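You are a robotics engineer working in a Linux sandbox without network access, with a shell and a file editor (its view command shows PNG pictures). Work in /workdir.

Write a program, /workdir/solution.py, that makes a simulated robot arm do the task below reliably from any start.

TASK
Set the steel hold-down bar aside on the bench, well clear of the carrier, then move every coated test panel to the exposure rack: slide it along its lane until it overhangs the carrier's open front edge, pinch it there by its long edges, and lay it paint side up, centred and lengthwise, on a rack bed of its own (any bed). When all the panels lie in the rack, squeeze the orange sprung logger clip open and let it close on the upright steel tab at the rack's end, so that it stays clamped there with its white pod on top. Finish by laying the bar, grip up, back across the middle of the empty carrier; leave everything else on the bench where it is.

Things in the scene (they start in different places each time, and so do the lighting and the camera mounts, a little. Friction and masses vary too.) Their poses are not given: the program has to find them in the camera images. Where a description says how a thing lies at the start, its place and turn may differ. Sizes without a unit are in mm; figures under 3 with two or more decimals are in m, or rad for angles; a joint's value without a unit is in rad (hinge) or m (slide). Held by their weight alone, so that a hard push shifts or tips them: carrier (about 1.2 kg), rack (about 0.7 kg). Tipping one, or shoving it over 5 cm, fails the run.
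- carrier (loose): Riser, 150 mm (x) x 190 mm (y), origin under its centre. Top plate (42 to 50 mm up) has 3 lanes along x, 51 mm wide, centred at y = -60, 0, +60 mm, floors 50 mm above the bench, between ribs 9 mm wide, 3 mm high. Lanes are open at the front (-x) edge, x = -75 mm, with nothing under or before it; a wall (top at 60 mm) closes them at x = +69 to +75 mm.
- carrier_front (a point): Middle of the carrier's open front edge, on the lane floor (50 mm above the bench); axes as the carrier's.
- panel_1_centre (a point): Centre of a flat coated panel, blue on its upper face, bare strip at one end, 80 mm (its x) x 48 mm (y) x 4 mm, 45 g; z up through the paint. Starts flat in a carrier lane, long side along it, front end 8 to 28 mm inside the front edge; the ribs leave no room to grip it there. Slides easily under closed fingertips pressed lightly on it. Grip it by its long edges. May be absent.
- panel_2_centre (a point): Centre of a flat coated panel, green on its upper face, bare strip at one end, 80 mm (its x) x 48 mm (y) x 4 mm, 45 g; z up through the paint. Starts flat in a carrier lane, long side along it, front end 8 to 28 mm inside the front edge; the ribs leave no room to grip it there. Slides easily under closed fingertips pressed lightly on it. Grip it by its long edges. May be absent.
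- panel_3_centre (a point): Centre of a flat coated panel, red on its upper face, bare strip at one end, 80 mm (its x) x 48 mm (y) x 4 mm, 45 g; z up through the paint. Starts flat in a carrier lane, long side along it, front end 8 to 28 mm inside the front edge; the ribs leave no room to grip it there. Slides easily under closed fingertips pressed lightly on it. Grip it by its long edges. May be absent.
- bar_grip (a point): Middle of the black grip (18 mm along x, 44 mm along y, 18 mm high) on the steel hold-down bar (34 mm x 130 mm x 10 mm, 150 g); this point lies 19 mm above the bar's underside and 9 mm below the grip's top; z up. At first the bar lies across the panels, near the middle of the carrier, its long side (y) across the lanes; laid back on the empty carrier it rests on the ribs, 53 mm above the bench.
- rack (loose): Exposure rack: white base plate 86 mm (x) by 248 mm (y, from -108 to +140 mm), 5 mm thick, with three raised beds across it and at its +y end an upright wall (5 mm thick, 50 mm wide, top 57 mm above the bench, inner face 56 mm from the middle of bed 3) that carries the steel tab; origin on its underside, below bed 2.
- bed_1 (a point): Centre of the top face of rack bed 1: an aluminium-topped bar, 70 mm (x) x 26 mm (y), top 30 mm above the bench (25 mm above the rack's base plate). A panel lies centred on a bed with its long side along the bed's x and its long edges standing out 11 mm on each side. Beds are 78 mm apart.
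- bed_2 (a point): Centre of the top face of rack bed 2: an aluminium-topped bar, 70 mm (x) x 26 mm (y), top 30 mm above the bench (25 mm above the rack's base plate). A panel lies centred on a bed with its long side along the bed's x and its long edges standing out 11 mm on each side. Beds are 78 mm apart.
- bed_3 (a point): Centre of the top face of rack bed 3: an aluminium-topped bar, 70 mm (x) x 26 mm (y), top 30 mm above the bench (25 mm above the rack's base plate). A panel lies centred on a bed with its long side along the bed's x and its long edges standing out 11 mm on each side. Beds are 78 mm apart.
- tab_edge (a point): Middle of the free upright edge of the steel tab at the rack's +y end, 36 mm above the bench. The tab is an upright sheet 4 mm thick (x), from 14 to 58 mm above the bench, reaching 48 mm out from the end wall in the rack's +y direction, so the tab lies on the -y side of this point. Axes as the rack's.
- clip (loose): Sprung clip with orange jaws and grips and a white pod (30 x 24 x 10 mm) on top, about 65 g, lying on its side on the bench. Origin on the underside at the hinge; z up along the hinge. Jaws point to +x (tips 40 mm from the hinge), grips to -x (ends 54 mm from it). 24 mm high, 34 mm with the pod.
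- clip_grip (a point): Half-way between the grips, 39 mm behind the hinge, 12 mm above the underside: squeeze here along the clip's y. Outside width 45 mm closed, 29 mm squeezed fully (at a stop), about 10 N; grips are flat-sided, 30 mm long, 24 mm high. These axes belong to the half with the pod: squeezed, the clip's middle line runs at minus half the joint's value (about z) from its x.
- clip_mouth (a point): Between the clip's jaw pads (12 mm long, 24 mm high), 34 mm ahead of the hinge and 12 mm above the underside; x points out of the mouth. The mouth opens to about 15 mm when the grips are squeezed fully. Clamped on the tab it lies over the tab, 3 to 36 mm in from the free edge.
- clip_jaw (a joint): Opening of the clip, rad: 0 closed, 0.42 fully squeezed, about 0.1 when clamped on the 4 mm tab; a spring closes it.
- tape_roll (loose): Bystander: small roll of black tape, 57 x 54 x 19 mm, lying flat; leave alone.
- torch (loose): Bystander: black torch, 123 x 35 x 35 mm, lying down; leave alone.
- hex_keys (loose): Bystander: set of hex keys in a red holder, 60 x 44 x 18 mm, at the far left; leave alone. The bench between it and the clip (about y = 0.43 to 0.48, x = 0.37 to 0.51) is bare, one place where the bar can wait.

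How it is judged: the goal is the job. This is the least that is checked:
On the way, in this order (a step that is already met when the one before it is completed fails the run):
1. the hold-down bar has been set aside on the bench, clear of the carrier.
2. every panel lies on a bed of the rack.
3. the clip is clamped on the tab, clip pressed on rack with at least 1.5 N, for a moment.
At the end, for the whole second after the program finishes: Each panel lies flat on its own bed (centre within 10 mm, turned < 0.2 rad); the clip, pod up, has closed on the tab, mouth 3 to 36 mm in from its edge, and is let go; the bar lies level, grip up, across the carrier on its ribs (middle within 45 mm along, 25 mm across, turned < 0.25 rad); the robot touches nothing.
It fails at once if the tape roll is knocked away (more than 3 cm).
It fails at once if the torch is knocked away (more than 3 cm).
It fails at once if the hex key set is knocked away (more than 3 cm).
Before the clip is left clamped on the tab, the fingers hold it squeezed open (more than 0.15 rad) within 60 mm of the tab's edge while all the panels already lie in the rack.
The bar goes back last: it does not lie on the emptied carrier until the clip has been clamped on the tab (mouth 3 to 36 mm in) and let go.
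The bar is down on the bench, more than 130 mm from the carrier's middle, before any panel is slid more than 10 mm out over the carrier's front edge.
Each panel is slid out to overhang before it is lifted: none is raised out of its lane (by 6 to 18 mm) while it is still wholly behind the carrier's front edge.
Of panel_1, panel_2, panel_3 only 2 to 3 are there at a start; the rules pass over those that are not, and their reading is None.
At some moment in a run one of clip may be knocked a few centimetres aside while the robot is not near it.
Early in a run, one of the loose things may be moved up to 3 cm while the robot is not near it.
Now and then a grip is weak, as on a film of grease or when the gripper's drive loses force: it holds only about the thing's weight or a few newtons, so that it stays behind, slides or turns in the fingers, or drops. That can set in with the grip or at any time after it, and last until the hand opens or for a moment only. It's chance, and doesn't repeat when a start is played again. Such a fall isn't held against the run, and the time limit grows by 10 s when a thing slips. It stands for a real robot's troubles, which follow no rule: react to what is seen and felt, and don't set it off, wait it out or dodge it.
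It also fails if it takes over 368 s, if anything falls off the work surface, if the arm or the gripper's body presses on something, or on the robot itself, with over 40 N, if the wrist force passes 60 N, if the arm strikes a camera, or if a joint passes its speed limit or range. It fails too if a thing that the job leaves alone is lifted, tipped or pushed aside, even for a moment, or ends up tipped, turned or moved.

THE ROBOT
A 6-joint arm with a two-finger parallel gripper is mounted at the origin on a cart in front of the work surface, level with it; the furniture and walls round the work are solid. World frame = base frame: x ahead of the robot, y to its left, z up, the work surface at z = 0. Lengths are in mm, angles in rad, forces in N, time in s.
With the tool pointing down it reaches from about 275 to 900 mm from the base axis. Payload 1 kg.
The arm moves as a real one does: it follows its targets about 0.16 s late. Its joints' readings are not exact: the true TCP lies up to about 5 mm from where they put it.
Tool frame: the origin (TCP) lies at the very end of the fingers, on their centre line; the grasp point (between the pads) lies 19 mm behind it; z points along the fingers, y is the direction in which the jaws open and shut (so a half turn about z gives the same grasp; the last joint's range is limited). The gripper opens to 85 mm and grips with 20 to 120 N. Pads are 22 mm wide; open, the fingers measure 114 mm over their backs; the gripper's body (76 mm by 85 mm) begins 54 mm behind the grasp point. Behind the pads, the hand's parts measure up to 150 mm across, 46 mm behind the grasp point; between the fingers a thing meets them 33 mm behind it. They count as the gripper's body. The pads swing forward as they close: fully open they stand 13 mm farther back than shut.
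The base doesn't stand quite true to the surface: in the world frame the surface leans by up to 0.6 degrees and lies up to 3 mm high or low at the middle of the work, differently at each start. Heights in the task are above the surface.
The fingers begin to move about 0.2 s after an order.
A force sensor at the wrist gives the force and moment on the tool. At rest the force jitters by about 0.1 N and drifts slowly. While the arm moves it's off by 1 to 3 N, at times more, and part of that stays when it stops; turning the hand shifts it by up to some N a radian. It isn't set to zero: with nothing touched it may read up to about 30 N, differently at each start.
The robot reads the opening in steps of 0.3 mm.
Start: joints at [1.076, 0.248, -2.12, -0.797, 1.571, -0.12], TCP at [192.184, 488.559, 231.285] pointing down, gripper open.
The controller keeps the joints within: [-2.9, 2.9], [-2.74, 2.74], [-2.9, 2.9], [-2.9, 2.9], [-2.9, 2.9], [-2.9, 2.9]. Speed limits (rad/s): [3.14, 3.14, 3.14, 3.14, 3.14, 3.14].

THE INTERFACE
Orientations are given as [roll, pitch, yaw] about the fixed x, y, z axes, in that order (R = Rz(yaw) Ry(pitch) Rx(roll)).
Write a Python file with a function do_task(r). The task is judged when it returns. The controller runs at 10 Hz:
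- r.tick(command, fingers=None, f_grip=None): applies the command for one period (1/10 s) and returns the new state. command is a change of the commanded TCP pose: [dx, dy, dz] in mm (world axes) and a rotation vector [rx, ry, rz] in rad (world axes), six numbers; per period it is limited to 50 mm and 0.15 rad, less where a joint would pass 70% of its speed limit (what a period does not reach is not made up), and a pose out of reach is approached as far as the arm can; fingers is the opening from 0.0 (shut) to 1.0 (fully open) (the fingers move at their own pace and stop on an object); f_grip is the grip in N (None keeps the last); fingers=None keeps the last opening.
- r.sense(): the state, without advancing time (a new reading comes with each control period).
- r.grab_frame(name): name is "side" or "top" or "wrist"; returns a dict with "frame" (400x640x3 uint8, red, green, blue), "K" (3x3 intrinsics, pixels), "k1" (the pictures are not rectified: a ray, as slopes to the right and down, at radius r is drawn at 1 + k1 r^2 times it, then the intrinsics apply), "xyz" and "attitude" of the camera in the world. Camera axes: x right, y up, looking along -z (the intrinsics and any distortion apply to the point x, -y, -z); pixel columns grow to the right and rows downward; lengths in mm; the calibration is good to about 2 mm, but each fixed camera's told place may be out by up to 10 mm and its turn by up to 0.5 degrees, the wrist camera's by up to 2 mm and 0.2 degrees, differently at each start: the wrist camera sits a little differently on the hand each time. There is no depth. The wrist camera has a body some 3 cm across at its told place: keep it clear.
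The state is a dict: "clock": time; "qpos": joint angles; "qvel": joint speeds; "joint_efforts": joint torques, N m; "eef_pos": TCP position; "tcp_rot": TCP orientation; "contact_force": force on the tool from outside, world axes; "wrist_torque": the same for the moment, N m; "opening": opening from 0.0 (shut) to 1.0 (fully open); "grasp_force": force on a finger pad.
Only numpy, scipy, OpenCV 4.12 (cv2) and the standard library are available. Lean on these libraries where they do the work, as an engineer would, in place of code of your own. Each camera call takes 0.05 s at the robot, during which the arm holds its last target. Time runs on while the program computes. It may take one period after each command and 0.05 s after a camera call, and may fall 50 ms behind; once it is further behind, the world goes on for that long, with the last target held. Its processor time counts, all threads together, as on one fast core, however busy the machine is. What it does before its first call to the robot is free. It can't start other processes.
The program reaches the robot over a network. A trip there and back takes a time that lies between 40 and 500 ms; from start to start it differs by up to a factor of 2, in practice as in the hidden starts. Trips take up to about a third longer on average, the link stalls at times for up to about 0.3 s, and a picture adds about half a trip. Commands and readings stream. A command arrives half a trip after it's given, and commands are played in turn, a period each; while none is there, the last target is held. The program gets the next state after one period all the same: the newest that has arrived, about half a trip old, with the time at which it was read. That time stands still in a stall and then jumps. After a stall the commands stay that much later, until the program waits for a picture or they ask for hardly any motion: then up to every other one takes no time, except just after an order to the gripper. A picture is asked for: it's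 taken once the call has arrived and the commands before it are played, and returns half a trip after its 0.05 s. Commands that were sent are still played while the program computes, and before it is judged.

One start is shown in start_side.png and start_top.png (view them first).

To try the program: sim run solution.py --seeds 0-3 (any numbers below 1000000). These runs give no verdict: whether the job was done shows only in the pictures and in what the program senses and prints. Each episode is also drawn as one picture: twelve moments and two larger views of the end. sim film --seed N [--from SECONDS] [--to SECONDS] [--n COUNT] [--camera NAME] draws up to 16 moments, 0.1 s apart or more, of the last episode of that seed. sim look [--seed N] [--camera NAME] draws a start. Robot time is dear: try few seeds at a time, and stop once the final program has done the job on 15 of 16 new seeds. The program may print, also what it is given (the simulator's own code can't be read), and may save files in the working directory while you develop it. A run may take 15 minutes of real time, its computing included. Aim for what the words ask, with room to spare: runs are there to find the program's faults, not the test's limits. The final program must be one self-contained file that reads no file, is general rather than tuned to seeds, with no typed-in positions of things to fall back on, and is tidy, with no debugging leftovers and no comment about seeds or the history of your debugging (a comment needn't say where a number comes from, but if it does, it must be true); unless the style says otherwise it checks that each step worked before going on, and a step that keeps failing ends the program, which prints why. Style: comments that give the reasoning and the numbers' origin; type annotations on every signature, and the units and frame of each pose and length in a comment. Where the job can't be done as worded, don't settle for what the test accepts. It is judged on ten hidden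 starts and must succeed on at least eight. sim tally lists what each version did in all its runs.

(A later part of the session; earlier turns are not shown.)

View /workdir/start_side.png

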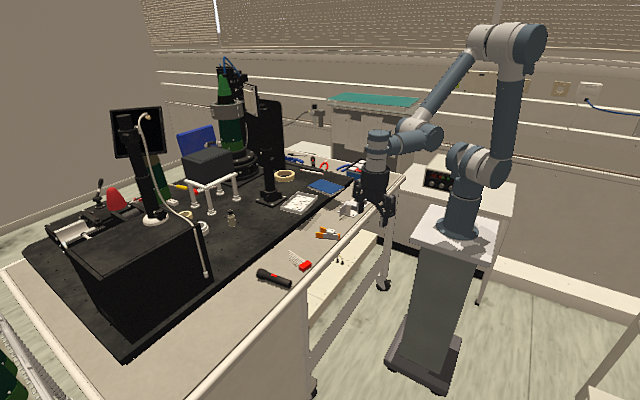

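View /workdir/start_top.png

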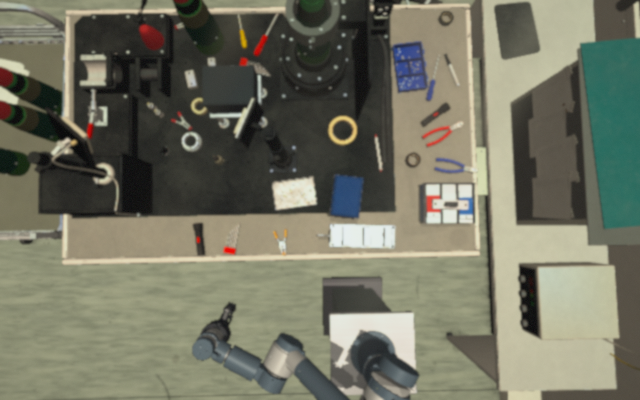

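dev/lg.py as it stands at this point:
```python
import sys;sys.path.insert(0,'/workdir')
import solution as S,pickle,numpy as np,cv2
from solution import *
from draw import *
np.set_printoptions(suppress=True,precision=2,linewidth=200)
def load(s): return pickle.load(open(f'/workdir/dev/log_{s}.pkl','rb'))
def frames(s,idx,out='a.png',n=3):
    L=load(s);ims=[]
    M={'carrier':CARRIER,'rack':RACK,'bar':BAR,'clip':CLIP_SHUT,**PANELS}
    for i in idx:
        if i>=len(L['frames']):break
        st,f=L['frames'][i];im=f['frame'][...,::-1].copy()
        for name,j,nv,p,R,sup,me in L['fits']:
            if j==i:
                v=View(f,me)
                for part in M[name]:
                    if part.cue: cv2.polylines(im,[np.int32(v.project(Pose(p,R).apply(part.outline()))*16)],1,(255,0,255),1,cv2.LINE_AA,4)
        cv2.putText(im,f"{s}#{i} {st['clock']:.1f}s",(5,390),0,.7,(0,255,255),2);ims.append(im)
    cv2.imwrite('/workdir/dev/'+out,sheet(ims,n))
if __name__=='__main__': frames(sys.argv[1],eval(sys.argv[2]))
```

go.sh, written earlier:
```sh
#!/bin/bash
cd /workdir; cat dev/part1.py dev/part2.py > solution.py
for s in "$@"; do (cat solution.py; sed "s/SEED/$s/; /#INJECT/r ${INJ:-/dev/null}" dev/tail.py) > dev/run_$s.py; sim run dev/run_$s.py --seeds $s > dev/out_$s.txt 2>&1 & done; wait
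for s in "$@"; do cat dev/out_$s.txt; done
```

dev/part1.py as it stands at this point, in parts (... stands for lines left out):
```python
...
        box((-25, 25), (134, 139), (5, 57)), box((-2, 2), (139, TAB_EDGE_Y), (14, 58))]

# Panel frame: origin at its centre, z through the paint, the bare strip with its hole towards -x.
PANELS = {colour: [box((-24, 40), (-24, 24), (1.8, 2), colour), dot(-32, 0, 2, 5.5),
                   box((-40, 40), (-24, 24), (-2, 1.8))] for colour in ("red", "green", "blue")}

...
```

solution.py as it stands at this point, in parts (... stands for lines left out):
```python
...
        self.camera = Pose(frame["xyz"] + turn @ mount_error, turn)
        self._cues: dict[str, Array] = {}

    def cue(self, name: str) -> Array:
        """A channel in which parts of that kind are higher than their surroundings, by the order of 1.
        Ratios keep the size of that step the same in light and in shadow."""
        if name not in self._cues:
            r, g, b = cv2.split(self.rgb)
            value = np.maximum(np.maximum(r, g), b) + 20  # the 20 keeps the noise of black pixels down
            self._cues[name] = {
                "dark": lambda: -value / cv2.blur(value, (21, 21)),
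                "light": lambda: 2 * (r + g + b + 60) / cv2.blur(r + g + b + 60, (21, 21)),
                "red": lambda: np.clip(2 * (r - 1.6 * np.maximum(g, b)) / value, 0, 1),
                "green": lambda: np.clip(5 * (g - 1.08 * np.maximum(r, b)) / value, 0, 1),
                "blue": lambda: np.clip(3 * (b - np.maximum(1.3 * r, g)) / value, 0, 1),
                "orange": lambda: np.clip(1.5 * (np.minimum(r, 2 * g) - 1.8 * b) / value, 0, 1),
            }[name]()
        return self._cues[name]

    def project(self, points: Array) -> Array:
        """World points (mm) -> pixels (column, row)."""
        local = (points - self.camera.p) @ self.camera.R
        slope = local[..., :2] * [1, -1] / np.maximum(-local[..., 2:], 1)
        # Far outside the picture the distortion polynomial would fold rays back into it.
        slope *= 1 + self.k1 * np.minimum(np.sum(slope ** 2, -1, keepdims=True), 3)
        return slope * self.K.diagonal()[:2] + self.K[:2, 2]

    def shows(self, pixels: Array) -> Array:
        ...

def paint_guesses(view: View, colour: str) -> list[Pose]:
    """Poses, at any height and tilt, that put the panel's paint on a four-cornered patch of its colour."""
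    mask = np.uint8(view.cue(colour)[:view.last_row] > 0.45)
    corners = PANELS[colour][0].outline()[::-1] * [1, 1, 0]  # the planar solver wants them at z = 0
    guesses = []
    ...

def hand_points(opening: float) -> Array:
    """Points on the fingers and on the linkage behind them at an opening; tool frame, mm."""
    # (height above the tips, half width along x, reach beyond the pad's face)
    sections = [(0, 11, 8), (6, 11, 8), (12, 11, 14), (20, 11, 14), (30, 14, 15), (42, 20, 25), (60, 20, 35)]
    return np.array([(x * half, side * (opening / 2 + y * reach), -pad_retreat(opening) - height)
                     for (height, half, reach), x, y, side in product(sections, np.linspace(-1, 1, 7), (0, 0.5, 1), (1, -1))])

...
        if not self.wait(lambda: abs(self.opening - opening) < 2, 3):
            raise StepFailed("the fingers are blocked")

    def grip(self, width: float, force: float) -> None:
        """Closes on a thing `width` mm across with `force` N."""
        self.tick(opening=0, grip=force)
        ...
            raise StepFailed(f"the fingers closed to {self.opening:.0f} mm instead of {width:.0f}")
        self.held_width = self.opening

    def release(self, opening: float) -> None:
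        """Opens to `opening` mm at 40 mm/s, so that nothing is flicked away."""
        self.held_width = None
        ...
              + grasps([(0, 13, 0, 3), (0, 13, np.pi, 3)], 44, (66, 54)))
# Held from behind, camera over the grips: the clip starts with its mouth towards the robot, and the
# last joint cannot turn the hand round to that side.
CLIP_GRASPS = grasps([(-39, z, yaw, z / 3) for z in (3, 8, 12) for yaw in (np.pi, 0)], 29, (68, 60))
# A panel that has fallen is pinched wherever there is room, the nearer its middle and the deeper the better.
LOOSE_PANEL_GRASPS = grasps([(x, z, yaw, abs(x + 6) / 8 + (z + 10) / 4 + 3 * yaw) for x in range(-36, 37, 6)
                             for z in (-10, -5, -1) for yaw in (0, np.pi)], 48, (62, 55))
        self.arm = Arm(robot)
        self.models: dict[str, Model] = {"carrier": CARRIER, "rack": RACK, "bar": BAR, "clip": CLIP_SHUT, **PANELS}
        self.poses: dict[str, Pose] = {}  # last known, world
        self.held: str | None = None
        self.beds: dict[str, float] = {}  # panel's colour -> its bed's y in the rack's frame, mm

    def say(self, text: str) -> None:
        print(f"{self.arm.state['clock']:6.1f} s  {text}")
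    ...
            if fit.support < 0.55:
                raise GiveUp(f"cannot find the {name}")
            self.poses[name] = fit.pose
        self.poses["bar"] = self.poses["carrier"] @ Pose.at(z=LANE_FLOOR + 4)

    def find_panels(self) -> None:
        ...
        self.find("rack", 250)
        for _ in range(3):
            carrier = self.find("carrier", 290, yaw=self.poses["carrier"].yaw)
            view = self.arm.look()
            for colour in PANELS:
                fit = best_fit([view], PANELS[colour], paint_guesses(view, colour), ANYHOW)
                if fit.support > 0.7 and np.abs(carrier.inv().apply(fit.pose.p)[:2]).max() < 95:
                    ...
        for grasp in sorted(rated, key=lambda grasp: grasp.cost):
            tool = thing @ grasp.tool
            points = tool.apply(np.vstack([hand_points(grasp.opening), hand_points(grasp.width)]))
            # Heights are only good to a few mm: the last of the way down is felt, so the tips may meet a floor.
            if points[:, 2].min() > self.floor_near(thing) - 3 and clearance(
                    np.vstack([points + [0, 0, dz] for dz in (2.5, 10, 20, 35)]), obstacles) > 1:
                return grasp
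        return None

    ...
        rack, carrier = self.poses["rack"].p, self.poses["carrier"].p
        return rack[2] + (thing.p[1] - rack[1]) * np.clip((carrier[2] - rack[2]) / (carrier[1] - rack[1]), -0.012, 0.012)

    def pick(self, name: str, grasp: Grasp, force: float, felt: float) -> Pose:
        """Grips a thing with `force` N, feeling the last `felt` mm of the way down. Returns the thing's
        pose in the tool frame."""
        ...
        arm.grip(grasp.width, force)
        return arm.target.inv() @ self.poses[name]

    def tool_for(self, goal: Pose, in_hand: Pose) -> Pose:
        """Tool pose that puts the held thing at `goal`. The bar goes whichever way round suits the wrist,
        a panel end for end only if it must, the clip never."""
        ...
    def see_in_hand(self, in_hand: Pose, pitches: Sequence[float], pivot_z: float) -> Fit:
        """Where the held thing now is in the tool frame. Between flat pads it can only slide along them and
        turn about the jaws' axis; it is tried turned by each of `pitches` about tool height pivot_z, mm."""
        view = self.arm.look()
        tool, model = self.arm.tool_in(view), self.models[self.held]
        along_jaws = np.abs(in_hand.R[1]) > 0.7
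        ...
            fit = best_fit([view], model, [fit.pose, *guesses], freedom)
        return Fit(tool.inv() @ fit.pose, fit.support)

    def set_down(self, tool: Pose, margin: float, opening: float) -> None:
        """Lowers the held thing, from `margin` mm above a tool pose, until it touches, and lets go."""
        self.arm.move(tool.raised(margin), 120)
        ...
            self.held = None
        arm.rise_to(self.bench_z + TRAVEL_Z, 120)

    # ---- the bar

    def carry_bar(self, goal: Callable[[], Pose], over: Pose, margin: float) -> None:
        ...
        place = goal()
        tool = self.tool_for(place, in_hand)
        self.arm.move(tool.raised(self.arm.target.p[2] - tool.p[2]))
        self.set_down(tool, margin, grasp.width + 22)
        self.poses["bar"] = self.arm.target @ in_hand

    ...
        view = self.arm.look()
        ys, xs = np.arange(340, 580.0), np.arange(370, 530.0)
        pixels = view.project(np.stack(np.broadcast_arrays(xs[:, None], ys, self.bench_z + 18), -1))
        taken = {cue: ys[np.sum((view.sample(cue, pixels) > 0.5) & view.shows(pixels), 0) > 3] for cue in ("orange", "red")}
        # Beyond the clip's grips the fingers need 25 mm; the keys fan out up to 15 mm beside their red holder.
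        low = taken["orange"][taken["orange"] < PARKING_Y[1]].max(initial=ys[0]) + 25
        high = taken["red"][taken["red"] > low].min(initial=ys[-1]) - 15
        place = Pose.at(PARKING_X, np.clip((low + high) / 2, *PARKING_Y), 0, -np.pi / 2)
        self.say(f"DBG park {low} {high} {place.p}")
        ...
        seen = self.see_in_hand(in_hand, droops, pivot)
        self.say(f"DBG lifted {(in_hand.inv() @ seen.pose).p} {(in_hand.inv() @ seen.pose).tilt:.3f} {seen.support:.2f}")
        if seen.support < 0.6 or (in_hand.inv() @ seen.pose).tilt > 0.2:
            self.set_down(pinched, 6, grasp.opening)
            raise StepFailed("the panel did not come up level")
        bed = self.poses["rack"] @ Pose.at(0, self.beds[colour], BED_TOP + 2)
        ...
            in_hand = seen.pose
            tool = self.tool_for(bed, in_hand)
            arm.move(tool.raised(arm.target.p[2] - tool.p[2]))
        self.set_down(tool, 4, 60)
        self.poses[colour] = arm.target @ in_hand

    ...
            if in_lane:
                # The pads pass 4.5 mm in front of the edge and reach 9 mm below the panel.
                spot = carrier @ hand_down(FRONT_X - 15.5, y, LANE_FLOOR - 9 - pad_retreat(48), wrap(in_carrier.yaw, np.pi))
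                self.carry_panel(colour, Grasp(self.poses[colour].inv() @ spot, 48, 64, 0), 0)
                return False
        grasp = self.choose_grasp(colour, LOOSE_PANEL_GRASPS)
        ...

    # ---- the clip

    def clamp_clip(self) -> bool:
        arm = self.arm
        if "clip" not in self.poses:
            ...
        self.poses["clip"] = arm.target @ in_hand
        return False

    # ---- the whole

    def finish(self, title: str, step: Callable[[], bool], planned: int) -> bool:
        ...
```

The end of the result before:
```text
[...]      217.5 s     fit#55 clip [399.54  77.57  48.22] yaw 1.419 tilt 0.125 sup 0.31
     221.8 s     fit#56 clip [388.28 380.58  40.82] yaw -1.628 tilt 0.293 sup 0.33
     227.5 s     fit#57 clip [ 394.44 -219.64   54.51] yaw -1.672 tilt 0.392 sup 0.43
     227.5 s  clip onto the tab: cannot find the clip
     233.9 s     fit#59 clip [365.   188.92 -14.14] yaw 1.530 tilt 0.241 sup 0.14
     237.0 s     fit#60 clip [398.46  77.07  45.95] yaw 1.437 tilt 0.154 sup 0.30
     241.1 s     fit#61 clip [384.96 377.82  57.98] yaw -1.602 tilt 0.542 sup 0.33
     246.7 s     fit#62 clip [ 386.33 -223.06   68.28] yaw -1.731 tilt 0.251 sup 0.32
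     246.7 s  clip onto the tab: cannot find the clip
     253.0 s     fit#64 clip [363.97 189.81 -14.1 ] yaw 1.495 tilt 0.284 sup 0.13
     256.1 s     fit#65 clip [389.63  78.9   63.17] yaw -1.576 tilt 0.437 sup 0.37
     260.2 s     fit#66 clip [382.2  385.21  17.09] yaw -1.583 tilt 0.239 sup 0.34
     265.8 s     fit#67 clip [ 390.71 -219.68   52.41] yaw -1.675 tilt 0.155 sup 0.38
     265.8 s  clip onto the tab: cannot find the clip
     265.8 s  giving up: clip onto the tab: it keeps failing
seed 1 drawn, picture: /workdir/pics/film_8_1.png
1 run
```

```bash
cd /workdir/dev; python3 lg.py 1 '[18,21,22,24,40,42,43,44,45]'; python3 -c "
from lg import *
L=load(1)
for c,f,s in L['ticks']:
    if 67<s['clock']<69 or 166<s['clock']<171.5: print(round(s['clock'],2),c[:3],f,s['eef_pos'],round(s['opening']*85,1),round(s['grasp_force'],1),s['contact_force'])
"
```

View /workdir/dev/a.png

```text
67.06 [0. 0. 0.] None [ 419.67 -225.7    36.5 ] 64.1 0.0 [-0.54 -5.98 -2.02]
67.17 [0. 0. 0.] 0.0 [ 419.84 -225.8    36.5 ] 64.1 0.0 [-0.43 -5.82 -2.08]
67.27 [0. 0. 0.] None [ 419.89 -225.83   36.43] 64.1 0.0 [-0.41 -5.89 -2.09]
67.36 [0. 0. 0.] None [ 419.89 -225.84   36.36] 64.1 0.0 [-0.44 -5.93 -2.12]
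67.44 [0. 0. 0.] None [ 419.89 -225.83   36.31] 64.1 0.0 [-0.35 -5.94 -2.19]
67.57 [0. 0. 0.] None [ 419.88 -225.83   36.27] 49.8 0.0 [-0.35 -5.83 -2.18]
67.67 [0. 0. 0.] None [ 420.23 -226.06   36.52] 46.3 41.3 [-0.52 -6.05 -0.26]
67.77 [0. 0. 0.] None [ 420.23 -226.05   36.54] 46.3 41.2 [-0.55 -5.69 -0.65]
67.86 [0. 0. 0.] None [ 420.15 -226.08   36.49] 47.2 21.9 [ 0.13 -6.26 -2.27]
67.97 [0. 0. 0.] None [ 420.   -226.1    36.35] 47.8 1.8 [-0.44 -6.42 -2.07]
68.07 [0.   0.   4.03] None [ 419.98 -226.08   36.3 ] 47.8 1.4 [-0.18 -6.28 -2.23]
68.17 [0.   0.   8.86] None [ 419.98 -226.07   36.3 ] 47.8 1.4 [-0.25 -6.25 -2.09]
68.24 [0.   0.   8.86] None [ 419.98 -226.07   36.29] 47.8 1.4 [-0.19 -6.39 -2.04]
68.37 [0.   0.   4.03] None [ 419.53 -226.01   36.97] 47.8 1.5 [-0.32 -6.43 -3.29]
68.44 [0. 0. 0.] None [ 420.05 -226.06   41.29] 47.8 1.2 [-0.1  -5.73 -3.18]
68.56 [0. 0. 0.] None [ 421.26 -226.83   51.95] 46.3 0.0 [-0.67 -5.71 -1.45]
68.67 [0. 0. 0.] None [ 421.13 -226.74   59.34] 29.4 0.0 [-0.57 -5.99 -1.92]
68.73 [0. 0. 0.] None [ 420.91 -226.51   61.34] 18.7 0.0 [-0.31 -6.13 -2.03]
68.86 [0. 0. 0.] None [ 420.1  -225.97   61.77] 0.6 0.0 [-0.6  -5.95 -2.34]
68.96 [0. 0. 0.] None [ 419.9  -225.82   61.72] 0.0 0.0 [-0.5  -5.94 -2.42]
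166.08 [ 0.    0.   -0.35] None [433.6  199.1    7.08] 67.9 0.0 [-0.35 -5.54 -2.12]
166.18 [ 0.    0.   -0.35] None [433.59 199.11   6.73] 67.9 0.0 [-0.31 -5.49 -2.17]
166.28 [ 0.    0.   -0.35] None [433.63 199.08   6.45] 67.9 0.1 [-0.4  -5.52 -1.97]
166.38 [ 0.    0.   -0.35] None [433.74 199.06   6.22] 67.9 0.4 [-0.48 -5.65 -1.34]
166.47 [ 0.    0.   -0.35] None [433.83 199.03   5.99] 67.9 0.8 [-1.1  -5.7  -0.39]
166.57 [ 0.    0.   -0.35] None [433.93 198.99   5.78] 67.9 1.3 [-1.27 -5.72  0.95]
166.68 [0.   0.   1.69] None [434.18 198.98   5.58] 67.9 1.9 [-1.27 -5.74  2.08]
166.75 [0.   0.   2.01] None [434.33 198.99   5.42] 67.9 2.3 [-1.57 -5.83  3.02]
166.87 [0.   0.   3.73] None [434.61 199.     5.25] 67.9 2.9 [-1.55 -5.77  4.33]
166.97 [0.   0.   2.01] None [434.63 199.01   5.26] 67.9 2.8 [-1.63 -5.74  4.05]
167.07 [0. 0. 0.] None [434.58 199.19   5.81] 67.9 1.1 [-0.97 -6.34  0.7 ]
167.18 [0. 0. 0.] None [434.2  199.64   7.72] 67.9 0.0 [-0.14 -5.17 -2.42]
167.28 [0. 0. 0.] None [434.73 199.76  11.33] 67.9 0.0 [-0.24 -5.54 -1.6 ]
167.37 [0. 0. 0.] None [434.36 199.61  12.85] 67.9 0.0 [ 0.04 -5.55 -2.4 ]
167.48 [0. 0. 0.] None [433.88 199.48  13.28] 67.9 0.0 [-0.07 -5.43 -2.4 ]
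167.58 [0. 0. 0.] 0.0 [433.69 199.45  13.38] 67.9 0.0 [ 0.04 -5.49 -2.39]
167.68 [0. 0. 0.] None [433.61 199.4   13.43] 67.9 0.0 [-0.14 -5.49 -2.25]
167.77 [0. 0. 0.] None [433.61 199.26  13.47] 67.9 0.0 [-0.1  -5.49 -2.45]
167.88 [0. 0. 0.] None [433.61 199.2   13.5 ] 67.9 0.0 [-0.16 -5.51 -2.46]
167.98 [0. 0. 0.] None [433.6  199.16  13.53] 56.4 0.0 [-0.   -5.56 -2.62]
168.07 [0. 0. 0.] None [434.5  199.3   14.36] 42.7 5.1 [-0.19 -6.17  3.16]
168.18 [0. 0. 0.] None [436.04 199.44  15.92] 26.4 23.2 [-1.88 -6.02 13.44]
168.26 [0. 0. 0.] None [436.15 199.47  16.2 ] 24.6 50.6 [-0.72 -6.27 11.76]
168.38 [0. 0. 0.] None [436.15 199.47  16.21] 24.6 50.5 [-0.47 -6.43 10.44]
168.47 [0. 0. 0.] None [436.15 199.46  16.21] 24.6 50.5 [-0.36 -6.26 10.36]
168.57 [0. 0. 0.] None [436.14 199.47  16.21] 24.6 50.5 [-0.45 -6.39 10.28]
168.68 [0. 0. 0.] None [436.14 199.46  16.21] 24.6 50.5 [-0.46 -6.39 10.29]
168.78 [0. 0. 0.] None [436.15 199.46  16.21] 24.6 50.5 [-0.49 -6.39 10.33]
168.88 [0. 0. 0.] None [436.14 199.45  16.2 ] 24.6 50.5 [-0.42 -6.49 10.3 ]
168.97 [0. 0. 0.] None [436.14 199.46  16.2 ] 24.6 50.5 [-0.42 -6.42 10.29]
169.08 [0. 0. 0.] None [436.14 199.46  16.21] 24.6 50.5 [-0.43 -6.42 10.33]
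169.18 [0. 0. 0.] None [436.15 199.47  16.22] 24.6 50.5 [-0.39 -6.34 10.42]
169.28 [0. 0. 0.] None [436.14 199.46  16.21] 24.6 50.5 [-0.36 -6.33 10.33]
169.38 [0. 0. 0.] None [436.14 199.47  16.2 ] 24.6 50.5 [-0.53 -6.38 10.28]
169.48 [0. 0. 0.] None [436.14 199.46  16.21] 24.6 50.5 [-0.38 -6.4  10.29]
169.57 [0. 0. 0.] None [436.14 199.46  16.2 ] 24.6 50.5 [-0.38 -6.42 10.26]
169.68 [0. 0. 0.] None [436.15 199.46  16.2 ] 24.6 50.5 [-0.5  -6.54 10.27]
169.78 [0. 0. 0.] None [436.15 199.46  16.21] 24.6 50.5 [-0.46 -6.49 10.24]
169.87 [0. 0. 0.] None [436.14 199.47  16.2 ] 24.6 50.5 [-0.45 -6.43 10.24]
169.98 [0. 0. 0.] None [436.14 199.46  16.2 ] 24.6 50.5 [-0.41 -6.38 10.39]
170.07 [0. 0. 0.] None [436.14 199.47  16.21] 24.6 50.5 [-0.36 -6.4  10.32]
170.18 [0. 0. 0.] None [436.14 199.47  16.21] 24.6 50.5 [-0.47 -6.47 10.3 ]
170.27 [0. 0. 0.] None [436.15 199.46  16.21] 24.6 50.5 [-0.44 -6.35 10.26]
170.37 [0. 0. 0.] None [436.14 199.47  16.21] 24.6 50.5 [-0.31 -6.43 10.39]
170.45 [0. 0. 0.] None [436.15 199.46  16.21] 24.6 50.5 [-0.39 -6.37 10.32]
170.58 [0. 0. 0.] None [436.14 199.46  16.2 ] 24.6 50.5 [-0.38 -6.42 10.28]
170.68 [0. 0. 0.] None [436.15 199.47  16.21] 24.6 50.5 [-0.38 -6.51 10.33]
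170.77 [0. 0. 0.] None [436.13 199.46  16.19] 24.6 50.5 [-0.45 -6.44 10.33]
170.88 [0. 0. 0.] None [436.14 199.46  16.21] 24.6 50.5 [-0.37 -6.4  10.27]
170.98 [0. 0. 0.] None [436.14 199.47  16.2 ] 24.6 50.5 [-0.44 -6.49 10.38]
171.07 [0. 0. 0.] None [436.13 199.45  16.2 ] 24.6 50.5 [-0.51 -6.55 10.3 ]
171.18 [0. 0. 0.] 0.28962529274004684 [436.15 199.47  16.21] 24.6 50.5 [-0.43 -6.46 10.19]
171.28 [0. 0. 0.] 0.3366841162694586 [436.14 199.46  16.2 ] 24.6 50.5 [-0.5  -6.35 10.26]
171.38 [0. 0. 0.] 0.3837429397988703 [436.14 199.46  16.21] 24.6 50.5 [-0.38 -6.44 10.36]
171.48 [0. 0. 0.] 0.4308017633282821 [436.15 199.46  16.21] 24.6 50.5 [-0.29 -6.38 10.31]
```

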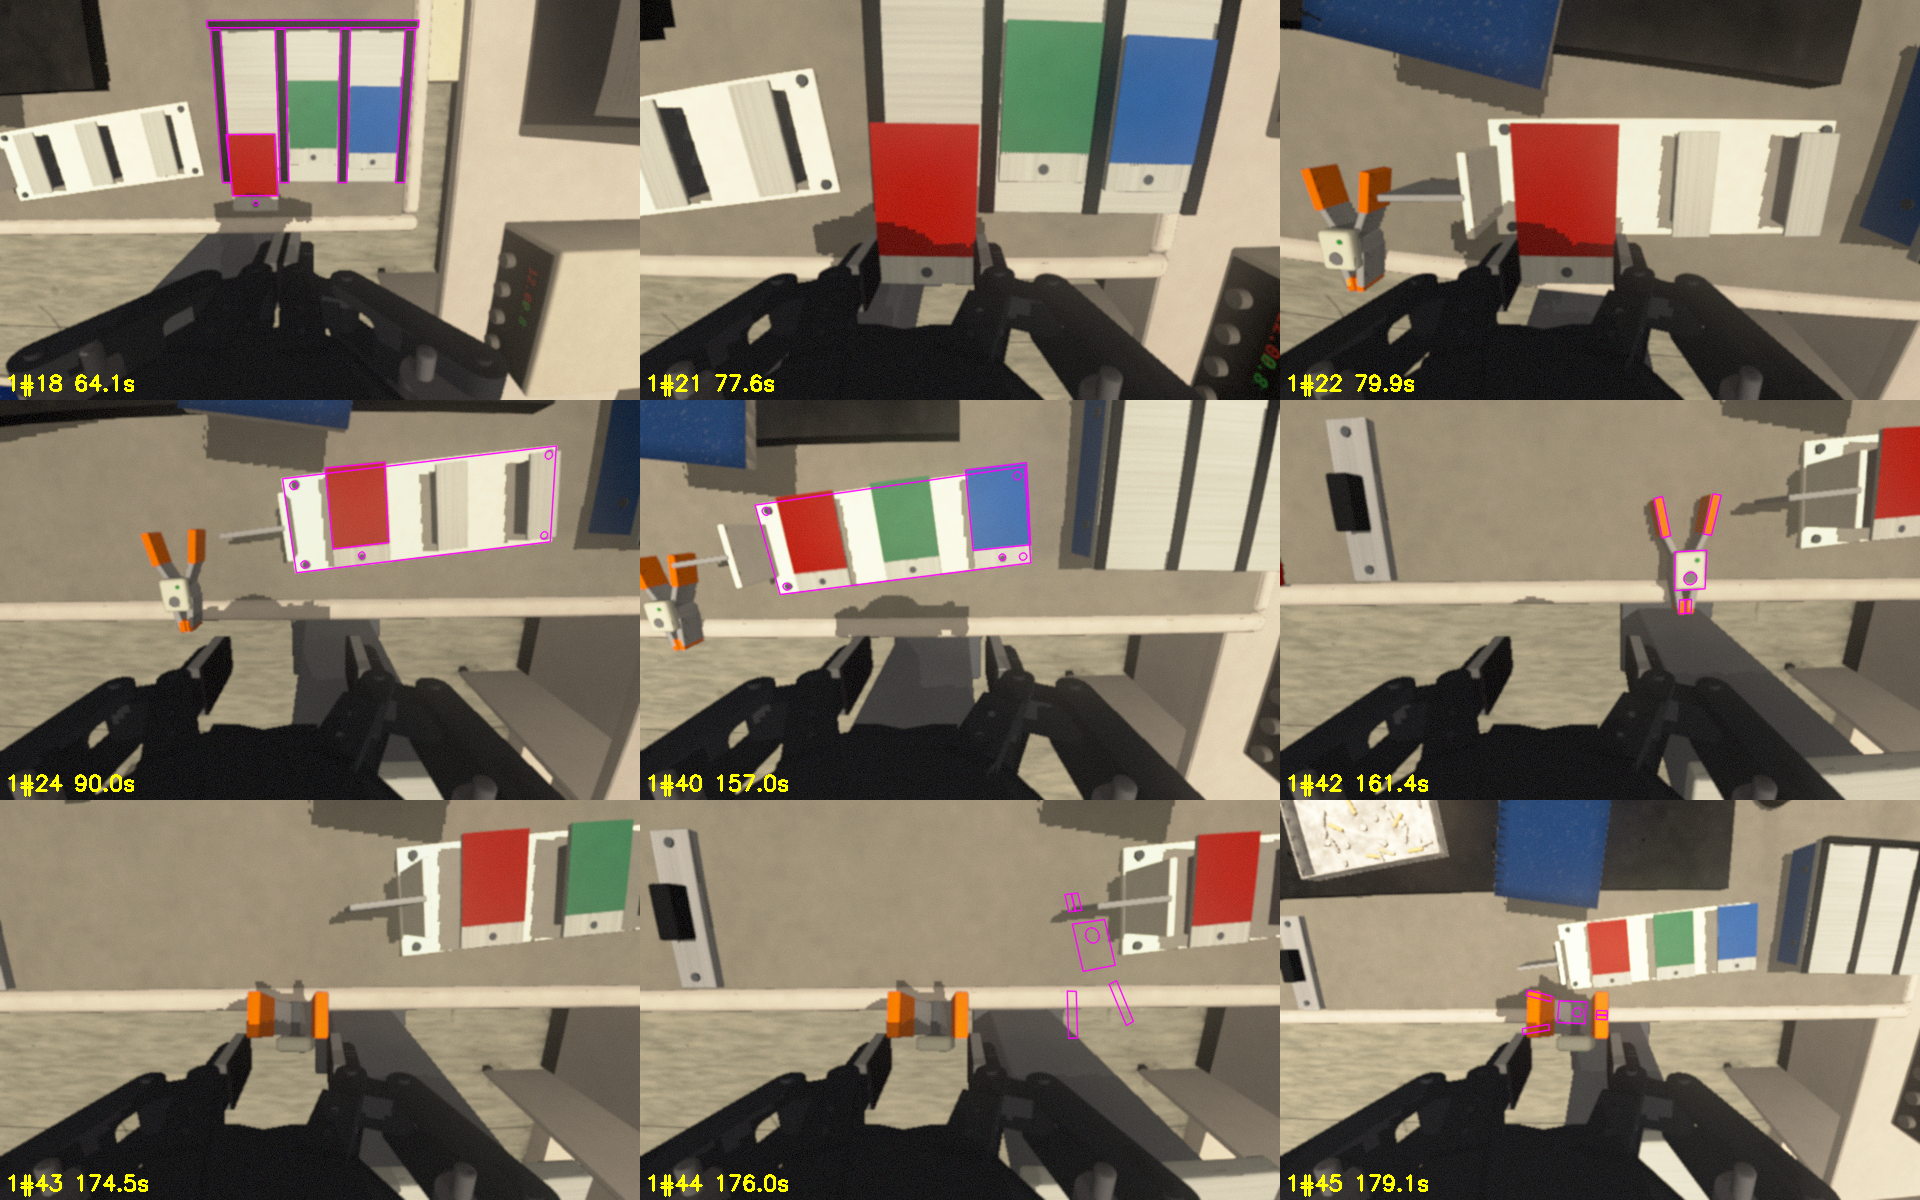

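```bash
cd /workdir/dev; python3 - <<'E'
s=open('part1.py').read()
a=s.index('    def cue(self');b=s.index('    def project')
s=s[:a]+'''    def cue(self, name: str) -> Array:
        """A channel in which parts of that kind are higher than their surroundings, by the order of 1.
        Dividing by the brightness keeps that step the same in light and in shadow. The smoothed
        brightness leaves edges where they are; the pixel's own ("orange" and "... patch") shifts them
        a little but gives the same value on lit and on shaded faces."""
        if name not in self._cues:
            r, g, b = cv2.split(self.rgb)
            value = np.maximum(np.maximum(r, g), b) + 20  # the 20 keeps the noise of black pixels down
            around = cv2.blur(value, (21, 21))
            self._cues[name] = {
                "dark": lambda: -value / around,
                "light": lambda: 2 * (r + g + b + 60) / cv2.blur(r + g + b + 60, (21, 21)),
                "red": lambda: 1.5 * (r - 1.15 * g) / around,
                "green": lambda: 3 * (g - 0.8 * r - 0.2 * b) / around,
                "blue": lambda: 2 * (b - r) / around,
                "red patch": lambda: 2 * (r - 1.6 * np.maximum(g, b)) / value,
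                "green patch": lambda: 5 * (g - 1.08 * np.maximum(r, b)) / value,
                "blue patch": lambda: 3 * (b - np.maximum(1.3 * r, g)) / value,
                "orange": lambda: np.clip(1.5 * (np.minimum(r, 2 * g) - 1.8 * b) / value, 0, 1),
            }[name]()
        return self._cues[name]

'''+s[b:]
s=s.replace('np.uint8(view.cue(colour)[:view.last_row]','np.uint8(view.cue(f"{colour} patch")[:view.last_row]')
open('part1.py','w').write(s)
E
cat part1.py part2.py > ../solution.py
cat > t3.py <<'E'
from lg import *
L=load(1)
for name,j,nv,p,R,sup,me in L['fits']:
    if name in PANELS:
        V=[View(L['frames'][k][1],me) for k in (j-1,j)]
        f=refine(V,PANELS[name],Pose(p,R),ANYHOW)
        g=refine(V,PANELS[name],f.pose.level(),LEVEL)
        o=[]
        for v in V:
            e=find_edges(v,PANELS[name],g.pose,2);P=e.points
            o.append([np.median(e.offsets[m]) if m.any() else 0 for m in (P[:,0]>39.9,abs(P[:,0]+24)<.01,P[:,1]>23.9,P[:,1]<-23.9,P[:,0]<-33,(P[:,0]>-31)&(P[:,0]<-26))])
        print(name,j,f.pose.p,f.pose.R[2,:2],round(f.support,2),g.pose.p,round(g.support,2),np.mean(o,0))
E
python3 t3.py
```

```text
red 16 [ 490.41 -227.93   50.51] [-0.02  0.02] 0.99 [ 490.36 -227.95   50.68] 0.97 [-0.37 -0.69 -0.17 -0.16  0.5  -0.83]
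red 18 [ 445.36 -226.39   49.96] [0.04 0.01] 0.93 [ 445.25 -226.44   50.39] 0.98 [-0.24 -0.85  0.01  0.01  0.42 -0.87]
red 20 [ 445.7  -226.39   50.15] [0.02 0.01] 0.97 [ 445.65 -226.43   50.43] 0.98 [-0.28 -0.57  0.    0.02  0.47 -0.92]
red 24 [457.39  35.96  30.07] [-0.01 -0.01] 0.94 [457.37  35.95  30.  ] 0.95 [-0.14 -0.26 -0.38 -0.41  1.09 -1.12]
green 26 [ 494.19 -287.93   50.46] [-0.01 -0.03] 0.99 [ 494.18 -287.93   50.12] 0.99 [-0.36 -0.76 -0.04 -0.01  0.49 -0.71]
green 28 [ 445.14 -286.69   50.19] [ 0.03 -0.  ] 0.97 [ 445.18 -286.68   50.39] 0.98 [-0.36 -0.53 -0.02 -0.05  0.59 -0.67]
green 32 [466.93 -42.82  30.08] [-0.01 -0.  ] 0.94 [466.9  -42.83  29.94] 0.94 [-0.18 -0.34 -0.39 -0.39  1.06 -1.16]
blue 34 [ 488.95 -347.9    50.24] [-0.02 -0.03] 0.99 [ 488.97 -347.9    50.08] 0.99 [-0.27 -0.53  0.    0.04  0.5  -0.71]
blue 36 [ 444.36 -346.67   50.69] [ 0.02 -0.01] 0.98 [ 444.32 -346.65   50.8 ] 0.99 [-0.27 -0.58 -0.08 -0.06  0.27 -0.8 ]
blue 40 [ 476.09 -119.27   30.36] [-0.01 -0.06] 0.95 [ 476.09 -119.36   29.89] 0.95 [-0.16 -0.29 -0.22 -0.42  1.08 -1.14]
```

```bash
cd /workdir/dev; python3 - <<'E'
s=open('part1.py').read()
s=s.replace("box((-24, 40), (-24, 24), (1.8, 2), colour), dot(-32, 0, 2, 5.5)","box((-23.5, 40), (-24, 24), (1.8, 2), colour), dot(-31, 0, 2, 5.5)")
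open('part1.py','w').write(s)
s=open('part2.py').read()
def rep(a,b,n=1):
    global s
    assert s.count(a)>=1,a
    s=s.replace(a,b)
def between(a,b,new):
    global s
    i=s.index(a);j=s.index(b,i);s=s[:i]+new+s[j:]
between("    # (height above the tips","    return np.array([(x * half",'''    # (height above the tips, half width along x, reach beyond the pad's face), after the task's 114 and
    # 150 mm across. The last 2.5 mm are left out: the tips may feel their way onto a floor.
    sections = [(2.5, 11, 8), (7, 11, 9), (12, 11, 14), (21, 11, 15), (30, 14, 16), (36, 14, 18), (41, 14, 24),
                (46, 14, 33), (54, 20, 33), (62, 20, 33)]
''')
between("    def grip(self","    def release",'''    def grip(self, width: float, force: float, squeeze_from: float = 0) -> None:
        """Closes with `force` N on a thing that then reads `width` mm. If the thing gives way from a width of
        `squeeze_from` mm, the hand rises as the pads swing down, so as not to press it into the bench."""
        start = self.target
        for opening in np.arange(squeeze_from, width, -4):
            self.tick(start.raised(pad_retreat(squeeze_from) - pad_retreat(opening)), opening, force)
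        self.tick(opening=0, grip=force)
        self.wait(lambda: self.opening < width + 2.5, 3)
        self.wait(lambda: False, 0.4)
        if abs(self.opening - width) > 4:
            raise StepFailed(f"the fingers closed to {self.opening:.0f} mm instead of {width:.0f}")
        if self.state["grasp_force"] < force / 2:
            raise StepFailed("the grip is weak")
        self.held_width = self.opening

''')
rep('''CLIP_GRASPS = grasps([(-39, z, yaw, z / 3) for z in (3, 8, 12) for yaw in (np.pi, 0)], 29, (68, 60))
''','''# Its grips flare to 51 mm at their ends, and squeezed they read 27.
CLIP_GRASPS = grasps([(-39, z, yaw, z / 3) for z in (2, 7) for yaw in (np.pi, 0)], 27, (66, 59))
# Where it lies too close to something for that, it is first moved by its pod.
POD_GRASPS = (grasps([(2, 26, yaw, 0) for yaw in (0, np.pi)], 24, (40, 32))
              + grasps([(2, 26, yaw, 2) for yaw in (np.pi / 2, -np.pi / 2)], 30, (44, 38)))
''')
rep('''        self.held: str | None = None
''','''        self.held: str | None = None
        self.grasp: Grasp | None = None  # by which it is held
''')
between("            # Heights are only good","                return grasp",'''            if points[:, 2].min() > self.floor_near(thing) - 2 and clearance(
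                    np.vstack([points + [0, 0, dz] for dz in (0, 8, 16, 28, 45)]), obstacles) > 1:
''')
between("    def pick(self","    def tool_for",'''    def pick(self, name: str, grasp: Grasp, force: float, felt: float, squeeze_from: float = 0) -> Pose:
        """Grips a thing with `force` N, feeling the last `felt` mm of the way down. Returns the thing's
        pose in the tool frame."""
        arm, tool = self.arm, self.poses[name] @ grasp.tool
        self.travel(tool.raised(30), grasp.opening)
        arm.set_opening(grasp.opening)
        arm.move(tool.raised(felt), 120)
        # The tips come down by `swing` as they close, which matters at a floor right under a 4 mm panel.
        swing = pad_retreat(grasp.opening) - pad_retreat(grasp.width)
        if felt and arm.feel([0, 0, -felt - (swing if name in PANELS else 0)], 3):
            arm.move(arm.target.raised(swing + 0.7))
        else:
            arm.move(tool)
        arm.settle()
        self.held, self.grasp = name, grasp
        arm.grip(grasp.width, force, squeeze_from)
        return arm.target.inv() @ self.poses[name]

    def let_go(self) -> None:
        self.arm.settle()
        self.arm.release(self.grasp.opening)
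        self.held = None

''')
between("    def set_down","    # ---- the bar",'''    def set_down(self, tool: Pose, margin: float) -> None:
        """Lowers the held thing, from `margin` mm above a tool pose, until it touches, and lets go."""
        self.arm.move(tool.raised(margin), 120)
        if not self.arm.feel([0, 0, -2 * margin - 2]):
            raise StepFailed("it met nothing where it was to be laid")
        self.let_go()

    def recover(self) -> None:
        """After a failed attempt: notes where the thing was lost, frees the hand and takes it up."""
        arm = self.arm
        if self.held:
            last = self.poses[self.held]
            self.poses[self.held] = Pose(np.r_[(arm.pose @ self.grasp.tool.inv()).p[:2], last.p[2]], last.R)
            if arm.held_width is not None:  # still in the fingers: down onto whatever is below
                arm.held_width = None
                arm.feel([0, 0, self.floor_near(arm.target) - 3 - arm.target.p[2]], 4)
            if arm.opening < self.grasp.width - 8:  # nothing between the fingers, but there may be below them
                arm.rise_to(self.bench_z + TRAVEL_Z, 120)
                self.held = None
            else:
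                self.let_go()
        arm.rise_to(self.bench_z + TRAVEL_Z, 120)

''')
rep("self.set_down(tool, margin, grasp.width + 22)","self.set_down(tool, margin)")
rep("self.set_down(pinched, 6, grasp.opening)","self.set_down(pinched, 6)")
rep("self.set_down(tool, 4, 60)","self.set_down(tool, 3)")
rep("48, 64, 0), 0)","48, 62, 0), 0)")
rep('(view.sample(cue, pixels) > 0.5) & view.shows(pixels), 0) > 3] for cue in ("orange", "red")}','(view.sample(cue, pixels) > 0.5) & view.shows(pixels), 0) > 3]\n                 for cue in ("orange", "red patch")}')
rep('taken["red"][taken["red"] > low]','taken["red patch"][taken["red patch"] > low]')
rep('''        view = self.arm.look()
        tool, model = self.arm.tool_in(view)''','''        view = self.arm.look(290 if self.held in PANELS else View.HAND_ROW)  # all of a panel shows between the pads
        tool, model = self.arm.tool_in(view)''')
rep('''        self.poses["bar"] = self.poses["carrier"] @''','''        self.poses["clip"] = max((self.fit("clip", [view], station, 190) for view, station in zip(views, STATIONS[:1])),
                                 key=lambda fit: fit.support).pose
        self.poses["bar"] = self.poses["carrier"] @''')
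between("    def clamp_clip","    # ---- the whole",'''    def move_clip_clear(self, tab: Pose) -> None:
        """Carries the clip by its pod to the bare bench in front of the tab."""
        grasp = self.choose_grasp("clip", POD_GRASPS)
        if grasp is None:
            raise StepFailed("there is no room to grip the clip")
        in_hand = self.pick("clip", grasp, 40, 4)
        spot = tab.apply([-100, 0, 0])
        tool = self.tool_for(Pose.at(PARKING_X - 10, spot[1], spot[2], np.pi), in_hand)
        self.arm.move(self.arm.target.raised(10), 60)
        self.arm.rise_to(tool.p[2] + 10)
        self.arm.move(Pose(np.r_[tool.p[:2], self.arm.target.p[2]], self.arm.target.R), 100)
        self.arm.move(tool.raised(10))
        self.set_down(tool, 5)
        self.poses["clip"] = self.arm.target @ in_hand

    def clamp_clip(self) -> bool:
        arm = self.arm
        self.find("rack", 250, self.poses["rack"].apply([0, 40, 0]))
        clip = self.find("clip", 220)
        tab = self.poses["rack"] @ Pose.at(0, TAB_EDGE_Y, 0, -np.pi / 2)  # on the bench under the edge, x into the tab
        depth, aside, height = tab.inv().apply(clip.apply([34, 0, 12]))
        self.say(f"DBG clip {clip.p} {clip.yaw:.3f} {clip.tilt:.3f} depth {depth:.1f} {aside:.1f} {height:.1f}")
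        if 6 < depth < 30 and abs(aside) < 4 and 24 < height < 50 and clip.tilt < 0.25:
            return True
        grasp = self.choose_grasp("clip", CLIP_GRASPS)
        if grasp is None:
            self.move_clip_clear(tab)
            return False
        in_hand = self.pick("clip", grasp, 35, 4, squeeze_from=51)
        before = arm.look()
        # Squeezed between the pads, the clip's middle line is the tool's, whatever the picture said.
        in_hand = Pose(in_hand.p * [1, 0, 1], grasp.tool.inv().R)
        ready = self.tool_for(tab @ Pose.at(-34 - 22, 0, CLIP_LIFT), in_hand)
        arm.rise_to(ready.p[2], 80)
        arm.move(Pose(ready.p, arm.target.R), 200)  # first there, then round: the jaws sweep 16 mm short of the tab
        arm.move(ready)
        after = arm.look()
        if arm.feel(tab.R[:, 0] * (22 + CLIP_DEPTH), 12, 3):
            self.say(f"DBG bumped {tab.inv().apply((arm.target @ in_hand).apply([34, 0, 12]))}")
        self.let_go()
        self.poses["clip"] = arm.target @ in_hand
        return False

''')
open('part2.py','w').write(s)
E
./go.sh 1 4 | grep -v "fit#.*\(carrier\|rack\)"
```

```text
seed 1: stopped at 339.02 s: the program stopped with an error, or used up its computing time (339.02 s, 68.94 s of it while the program computed)
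  peaks (forces smoothed over 0.04 s; joint_speed as a share of its limit): {'wrist_N': 10.96, 'joint_speed': 0.4}
  printed:
    Traceback (most recent call last):
      File "/workdir/dev/run_1.py", line 1066, in do_task
        _pk.dump(_LOG,open('dev/log_1.pkl','wb'))
        ~~~~~~~~^^^^^^^^^^^^^^^^^^^^^^^^^^^^^^^^^
    OSError: [Errno 27] File too large
       9.7 s     fit#3 clip [407.79 213.96  -7.72] yaw -2.996 tilt 0.046 sup 0.88
      15.4 s     fit#5 bar [ 500.15 -288.94   51.23] yaw -0.029 tilt 0.009 sup 0.90
      25.2 s  DBG bar in hand [ 0.56  0.98 -4.57] 0.008 0.87
      25.9 s  DBG park 365.0 564.0 [445.  464.5   0. ]
      38.8 s     fit#9 bar [446.06 465.13  -2.9 ] yaw -1.572 tilt 0.012 sup 0.79
      38.8 s  bar aside: done
      51.2 s     fit#16 red [ 490.23 -227.94   50.87] yaw -0.007 tilt 0.012 sup 0.94
      51.2 s  DBG red bed [   1.82 -265.7    21.16] -0.132 0.011 carrier [-20.41  59.93  53.34] -0.001 0.010
      56.5 s  DBG touch dz 0.27
      60.2 s  DBG slide [6.2, 6.2, 6.1, 5.9, 6.5, 8.2, 7.6, 7.9, 7.8, 7.2, 7.1, 7.4, 7.2, 7.1, 6.9, 6.8, 6.9]
      64.7 s     fit#18 red [ 444.91 -226.37   50.87] yaw 0.001 tilt 0.020 sup 0.95
      64.7 s  DBG red bed [ -42.95 -258.51   21.07] -0.124 0.019 carrier [-65.76  61.24  52.4 ] 0.006 0.007
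      69.5 s  DBG lifted [-0.01  0.29 -0.33] 0.001 0.86
      71.9 s  DBG over bed [-0.12  0.29 -1.05] 0.030 0.85
      81.5 s     fit#22 red [456.48  36.04  30.18] yaw 0.117 tilt 0.024 sup 0.91
      81.5 s  DBG red bed [0.67 1.83 2.26] -0.008 0.026 carrier [-55.31 323.68  31.36] 0.123 0.033
      81.5 s  red panel onto the rack: done
      86.0 s     fit#24 green [ 494.1  -287.93   50.84] yaw -0.008 tilt 0.057 sup 0.93
      86.0 s  DBG green bed [  -2.4  -246.25   23.68] -0.133 0.058 carrier [-16.07  -0.07  53.28] -0.003 0.051
      91.5 s  DBG touch dz 0.08
      95.5 s  DBG slide [6.9, 6.9, 6.8, 6.8, 6.3, 7.2, 7.1, 7.0, 7.2, 7.2, 6.9, 6.7, 6.9, 6.5, 6.4, 6.4, 6.0, 6.0]
      99.8 s     fit#26 green [ 444.87 -286.68   50.44] yaw -0.001 tilt 0.009 sup 0.93
      99.8 s  DBG green bed [ -51.09 -238.88   23.2 ] -0.125 0.007 carrier [-65.33   0.94  52.1 ] 0.005 0.020
     105.0 s  DBG lifted [-0.23  0.38 -0.37] 0.010 0.88
     107.3 s  DBG over bed [-0.35  0.38 -1.06] 0.023 0.90
     112.1 s  green panel onto the rack: it met nothing where it was to be laid
     120.7 s     fit#30 green [467.2  -42.64  29.89] yaw 0.124 tilt 0.008 sup 0.91
     120.7 s  DBG green bed [ 1.98 -0.95  0.02] -0.001 0.009 carrier [-43.93 245.04  31.24] 0.129 0.019
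     120.7 s  green panel onto the rack: done
     125.0 s     fit#32 blue [ 488.75 -347.83   50.52] yaw -0.008 tilt 0.034 sup 0.93
     125.0 s  DBG blue bed [ -14.68 -228.46   20.53] -0.133 0.033 carrier [-20.84 -60.    52.73] -0.002 0.032
     130.6 s  DBG touch dz -0.24
     134.3 s  DBG slide [6.5, 6.4, 6.4, 6.5, 5.9, 7.2, 7.1, 7.1, 7.1, 6.6, 6.6, 6.7, 6.3, 6.5, 6.6, 6.1]
     138.7 s     fit#34 blue [ 444.58 -346.62   50.86] yaw -0.002 tilt 0.019 sup 0.94
     138.7 s  DBG blue bed [ -58.36 -221.76   20.8 ] -0.127 0.018 carrier [-65.04 -59.04  52.52] 0.004 0.006
     143.7 s  DBG lifted [-0.18  0.24 -0.1 ] 0.013 0.84
     145.8 s  DBG over bed [-0.4   0.19 -1.19] 0.023 0.88
     155.5 s     fit#38 blue [ 475.56 -119.15   30.28] yaw 0.120 tilt 0.049 sup 0.91
     155.5 s  DBG blue bed [ 1.3  -0.06  0.11] -0.004 0.050 carrier [-35.02 168.59  32.3 ] 0.126 0.053
     155.5 s  blue panel onto the rack: done
     162.5 s     fit#42 clip [394.4  196.55  -0.6 ] yaw -3.073 tilt 0.010 sup 0.65
     162.5 s  DBG clip [394.4  196.55  -0.6 ] -3.073 0.010 depth -63.0 -74.4 12.9
     188.6 s     fit#48 clip [440.78 167.59  -5.41] yaw -1.393 tilt 0.054 sup 0.45
     191.7 s     fit#49 clip [432.65 184.74 -39.47] yaw -1.453 tilt 0.182 sup 0.59
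     196.6 s     fit#51 clip [441.22 166.89  -4.19] yaw -1.389 tilt 0.037 sup 0.47
     200.1 s     fit#52 clip [439.41 157.08 -14.84] yaw -1.390 tilt 0.068 sup 0.72
     206.0 s     fit#54 clip [439.52 167.98  -5.61] yaw -1.486 tilt 0.064 sup 0.44
     210.6 s     fit#55 clip [ 568.55 -240.69    1.21] yaw -0.012 tilt 0.584 sup 0.17
     210.6 s  clip onto the tab: cannot find the clip
     219.9 s     fit#59 clip [440.59 167.97  -5.76] yaw -1.393 tilt 0.069 sup 0.48
     223.5 s     fit#60 clip [431.35 187.33 -44.7 ] yaw -1.461 tilt 0.206 sup 0.62
     229.3 s     fit#62 clip [439.63 165.84  -2.79] yaw -1.498 tilt 0.046 sup 0.49
     232.8 s     fit#63 clip [439.56 156.84 -15.29] yaw -1.388 tilt 0.064 sup 0.71
     238.5 s     fit#65 clip [439.55 167.95  -5.81] yaw -1.484 tilt 0.063 sup 0.43
     242.9 s     fit#66 clip [ 571.67 -397.87  -10.95] yaw 0.095 tilt 0.243 sup 0.19
     242.9 s  clip onto the tab: cannot find the clip
     252.3 s     fit#70 clip [440.75 168.19  -6.14] yaw -1.392 tilt 0.072 sup 0.43
     255.9 s     fit#71 clip [432.54 185.41 -40.76] yaw -1.451 tilt 0.192 sup 0.59
     261.7 s     fit#73 clip [441.78 166.51  -4.39] yaw -1.386 tilt 0.035 sup 0.47
     265.2 s     fit#74 clip [439.56 157.19 -14.91] yaw -1.388 tilt 0.059 sup 0.70
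     271.1 s     fit#76 clip [439.62 167.7   -5.03] yaw -1.486 tilt 0.053 sup 0.43
     275.7 s     fit#77 clip [ 569.82 -307.      7.3 ] yaw 0.038 tilt 0.464 sup 0.19
     275.7 s  clip onto the tab: cannot find the clip
     284.8 s     fit#81 clip [440.59 167.88  -5.52] yaw -1.392 tilt 0.066 sup 0.48
     288.4 s     fit#82 clip [431.91 186.59 -42.99] yaw -1.458 tilt 0.202 sup 0.59
     294.1 s     fit#84 clip [439.73 166.58  -5.04] yaw -1.490 tilt 0.045 sup 0.46
     297.6 s     fit#85 clip [439.23 156.49 -15.66] yaw -1.391 tilt 0.074 sup 0.70
     303.4 s     fit#87 clip [438.99 178.88 -18.12] yaw -1.436 tilt 0.304 sup 0.45
     307.8 s     fit#88 clip [ 573.55 -308.09    7.34] yaw -3.104 tilt 0.433 sup 0.20
     307.8 s  clip onto the tab: cannot find the clip
     316.9 s     fit#92 clip [440.84 168.15  -5.97] yaw -1.391 tilt 0.072 sup 0.47
     320.5 s     fit#93 clip [428.03 197.63 -58.33] yaw -1.466 tilt 0.388 sup 0.72
     326.2 s     fit#95 clip [441.87 164.98 -19.12] yaw -1.428 tilt 0.043 sup 0.47
     329.8 s     fit#96 clip [439.48 156.88 -15.06] yaw -1.389 tilt 0.069 sup 0.73
     334.3 s     fit#98 clip [439.3  168.02  -6.01] yaw -1.489 tilt 0.074 sup 0.43
     338.9 s     fit#99 clip [ 567.42 -306.79    7.45] yaw 0.035 tilt 0.450 sup 0.18
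     338.9 s  clip onto the tab: cannot find the clip
     338.9 s  giving up: clip onto the tab: it keeps failing
seed 1 drawn, picture: /workdir/pics/film_10_1.png
1 run
seed 4: stopped at 23.14 s: joint 5 passed its speed limit (23.14 s, 3.25 s of it while the program computed)
  peaks (forces smoothed over 0.04 s; joint_speed as a share of its limit): {'wrist_N': 53.56, 'joint_speed': 1.1}
  printed:
       9.6 s     fit#3 clip [411.1  302.31  -8.03] yaw -2.522 tilt 0.023 sup 0.80
      15.4 s     fit#5 bar [ 528.81 -234.99   54.43] yaw -0.255 tilt 0.009 sup 0.77
seed 4 drawn, picture: /workdir/pics/film_9_4.png
1 run
```

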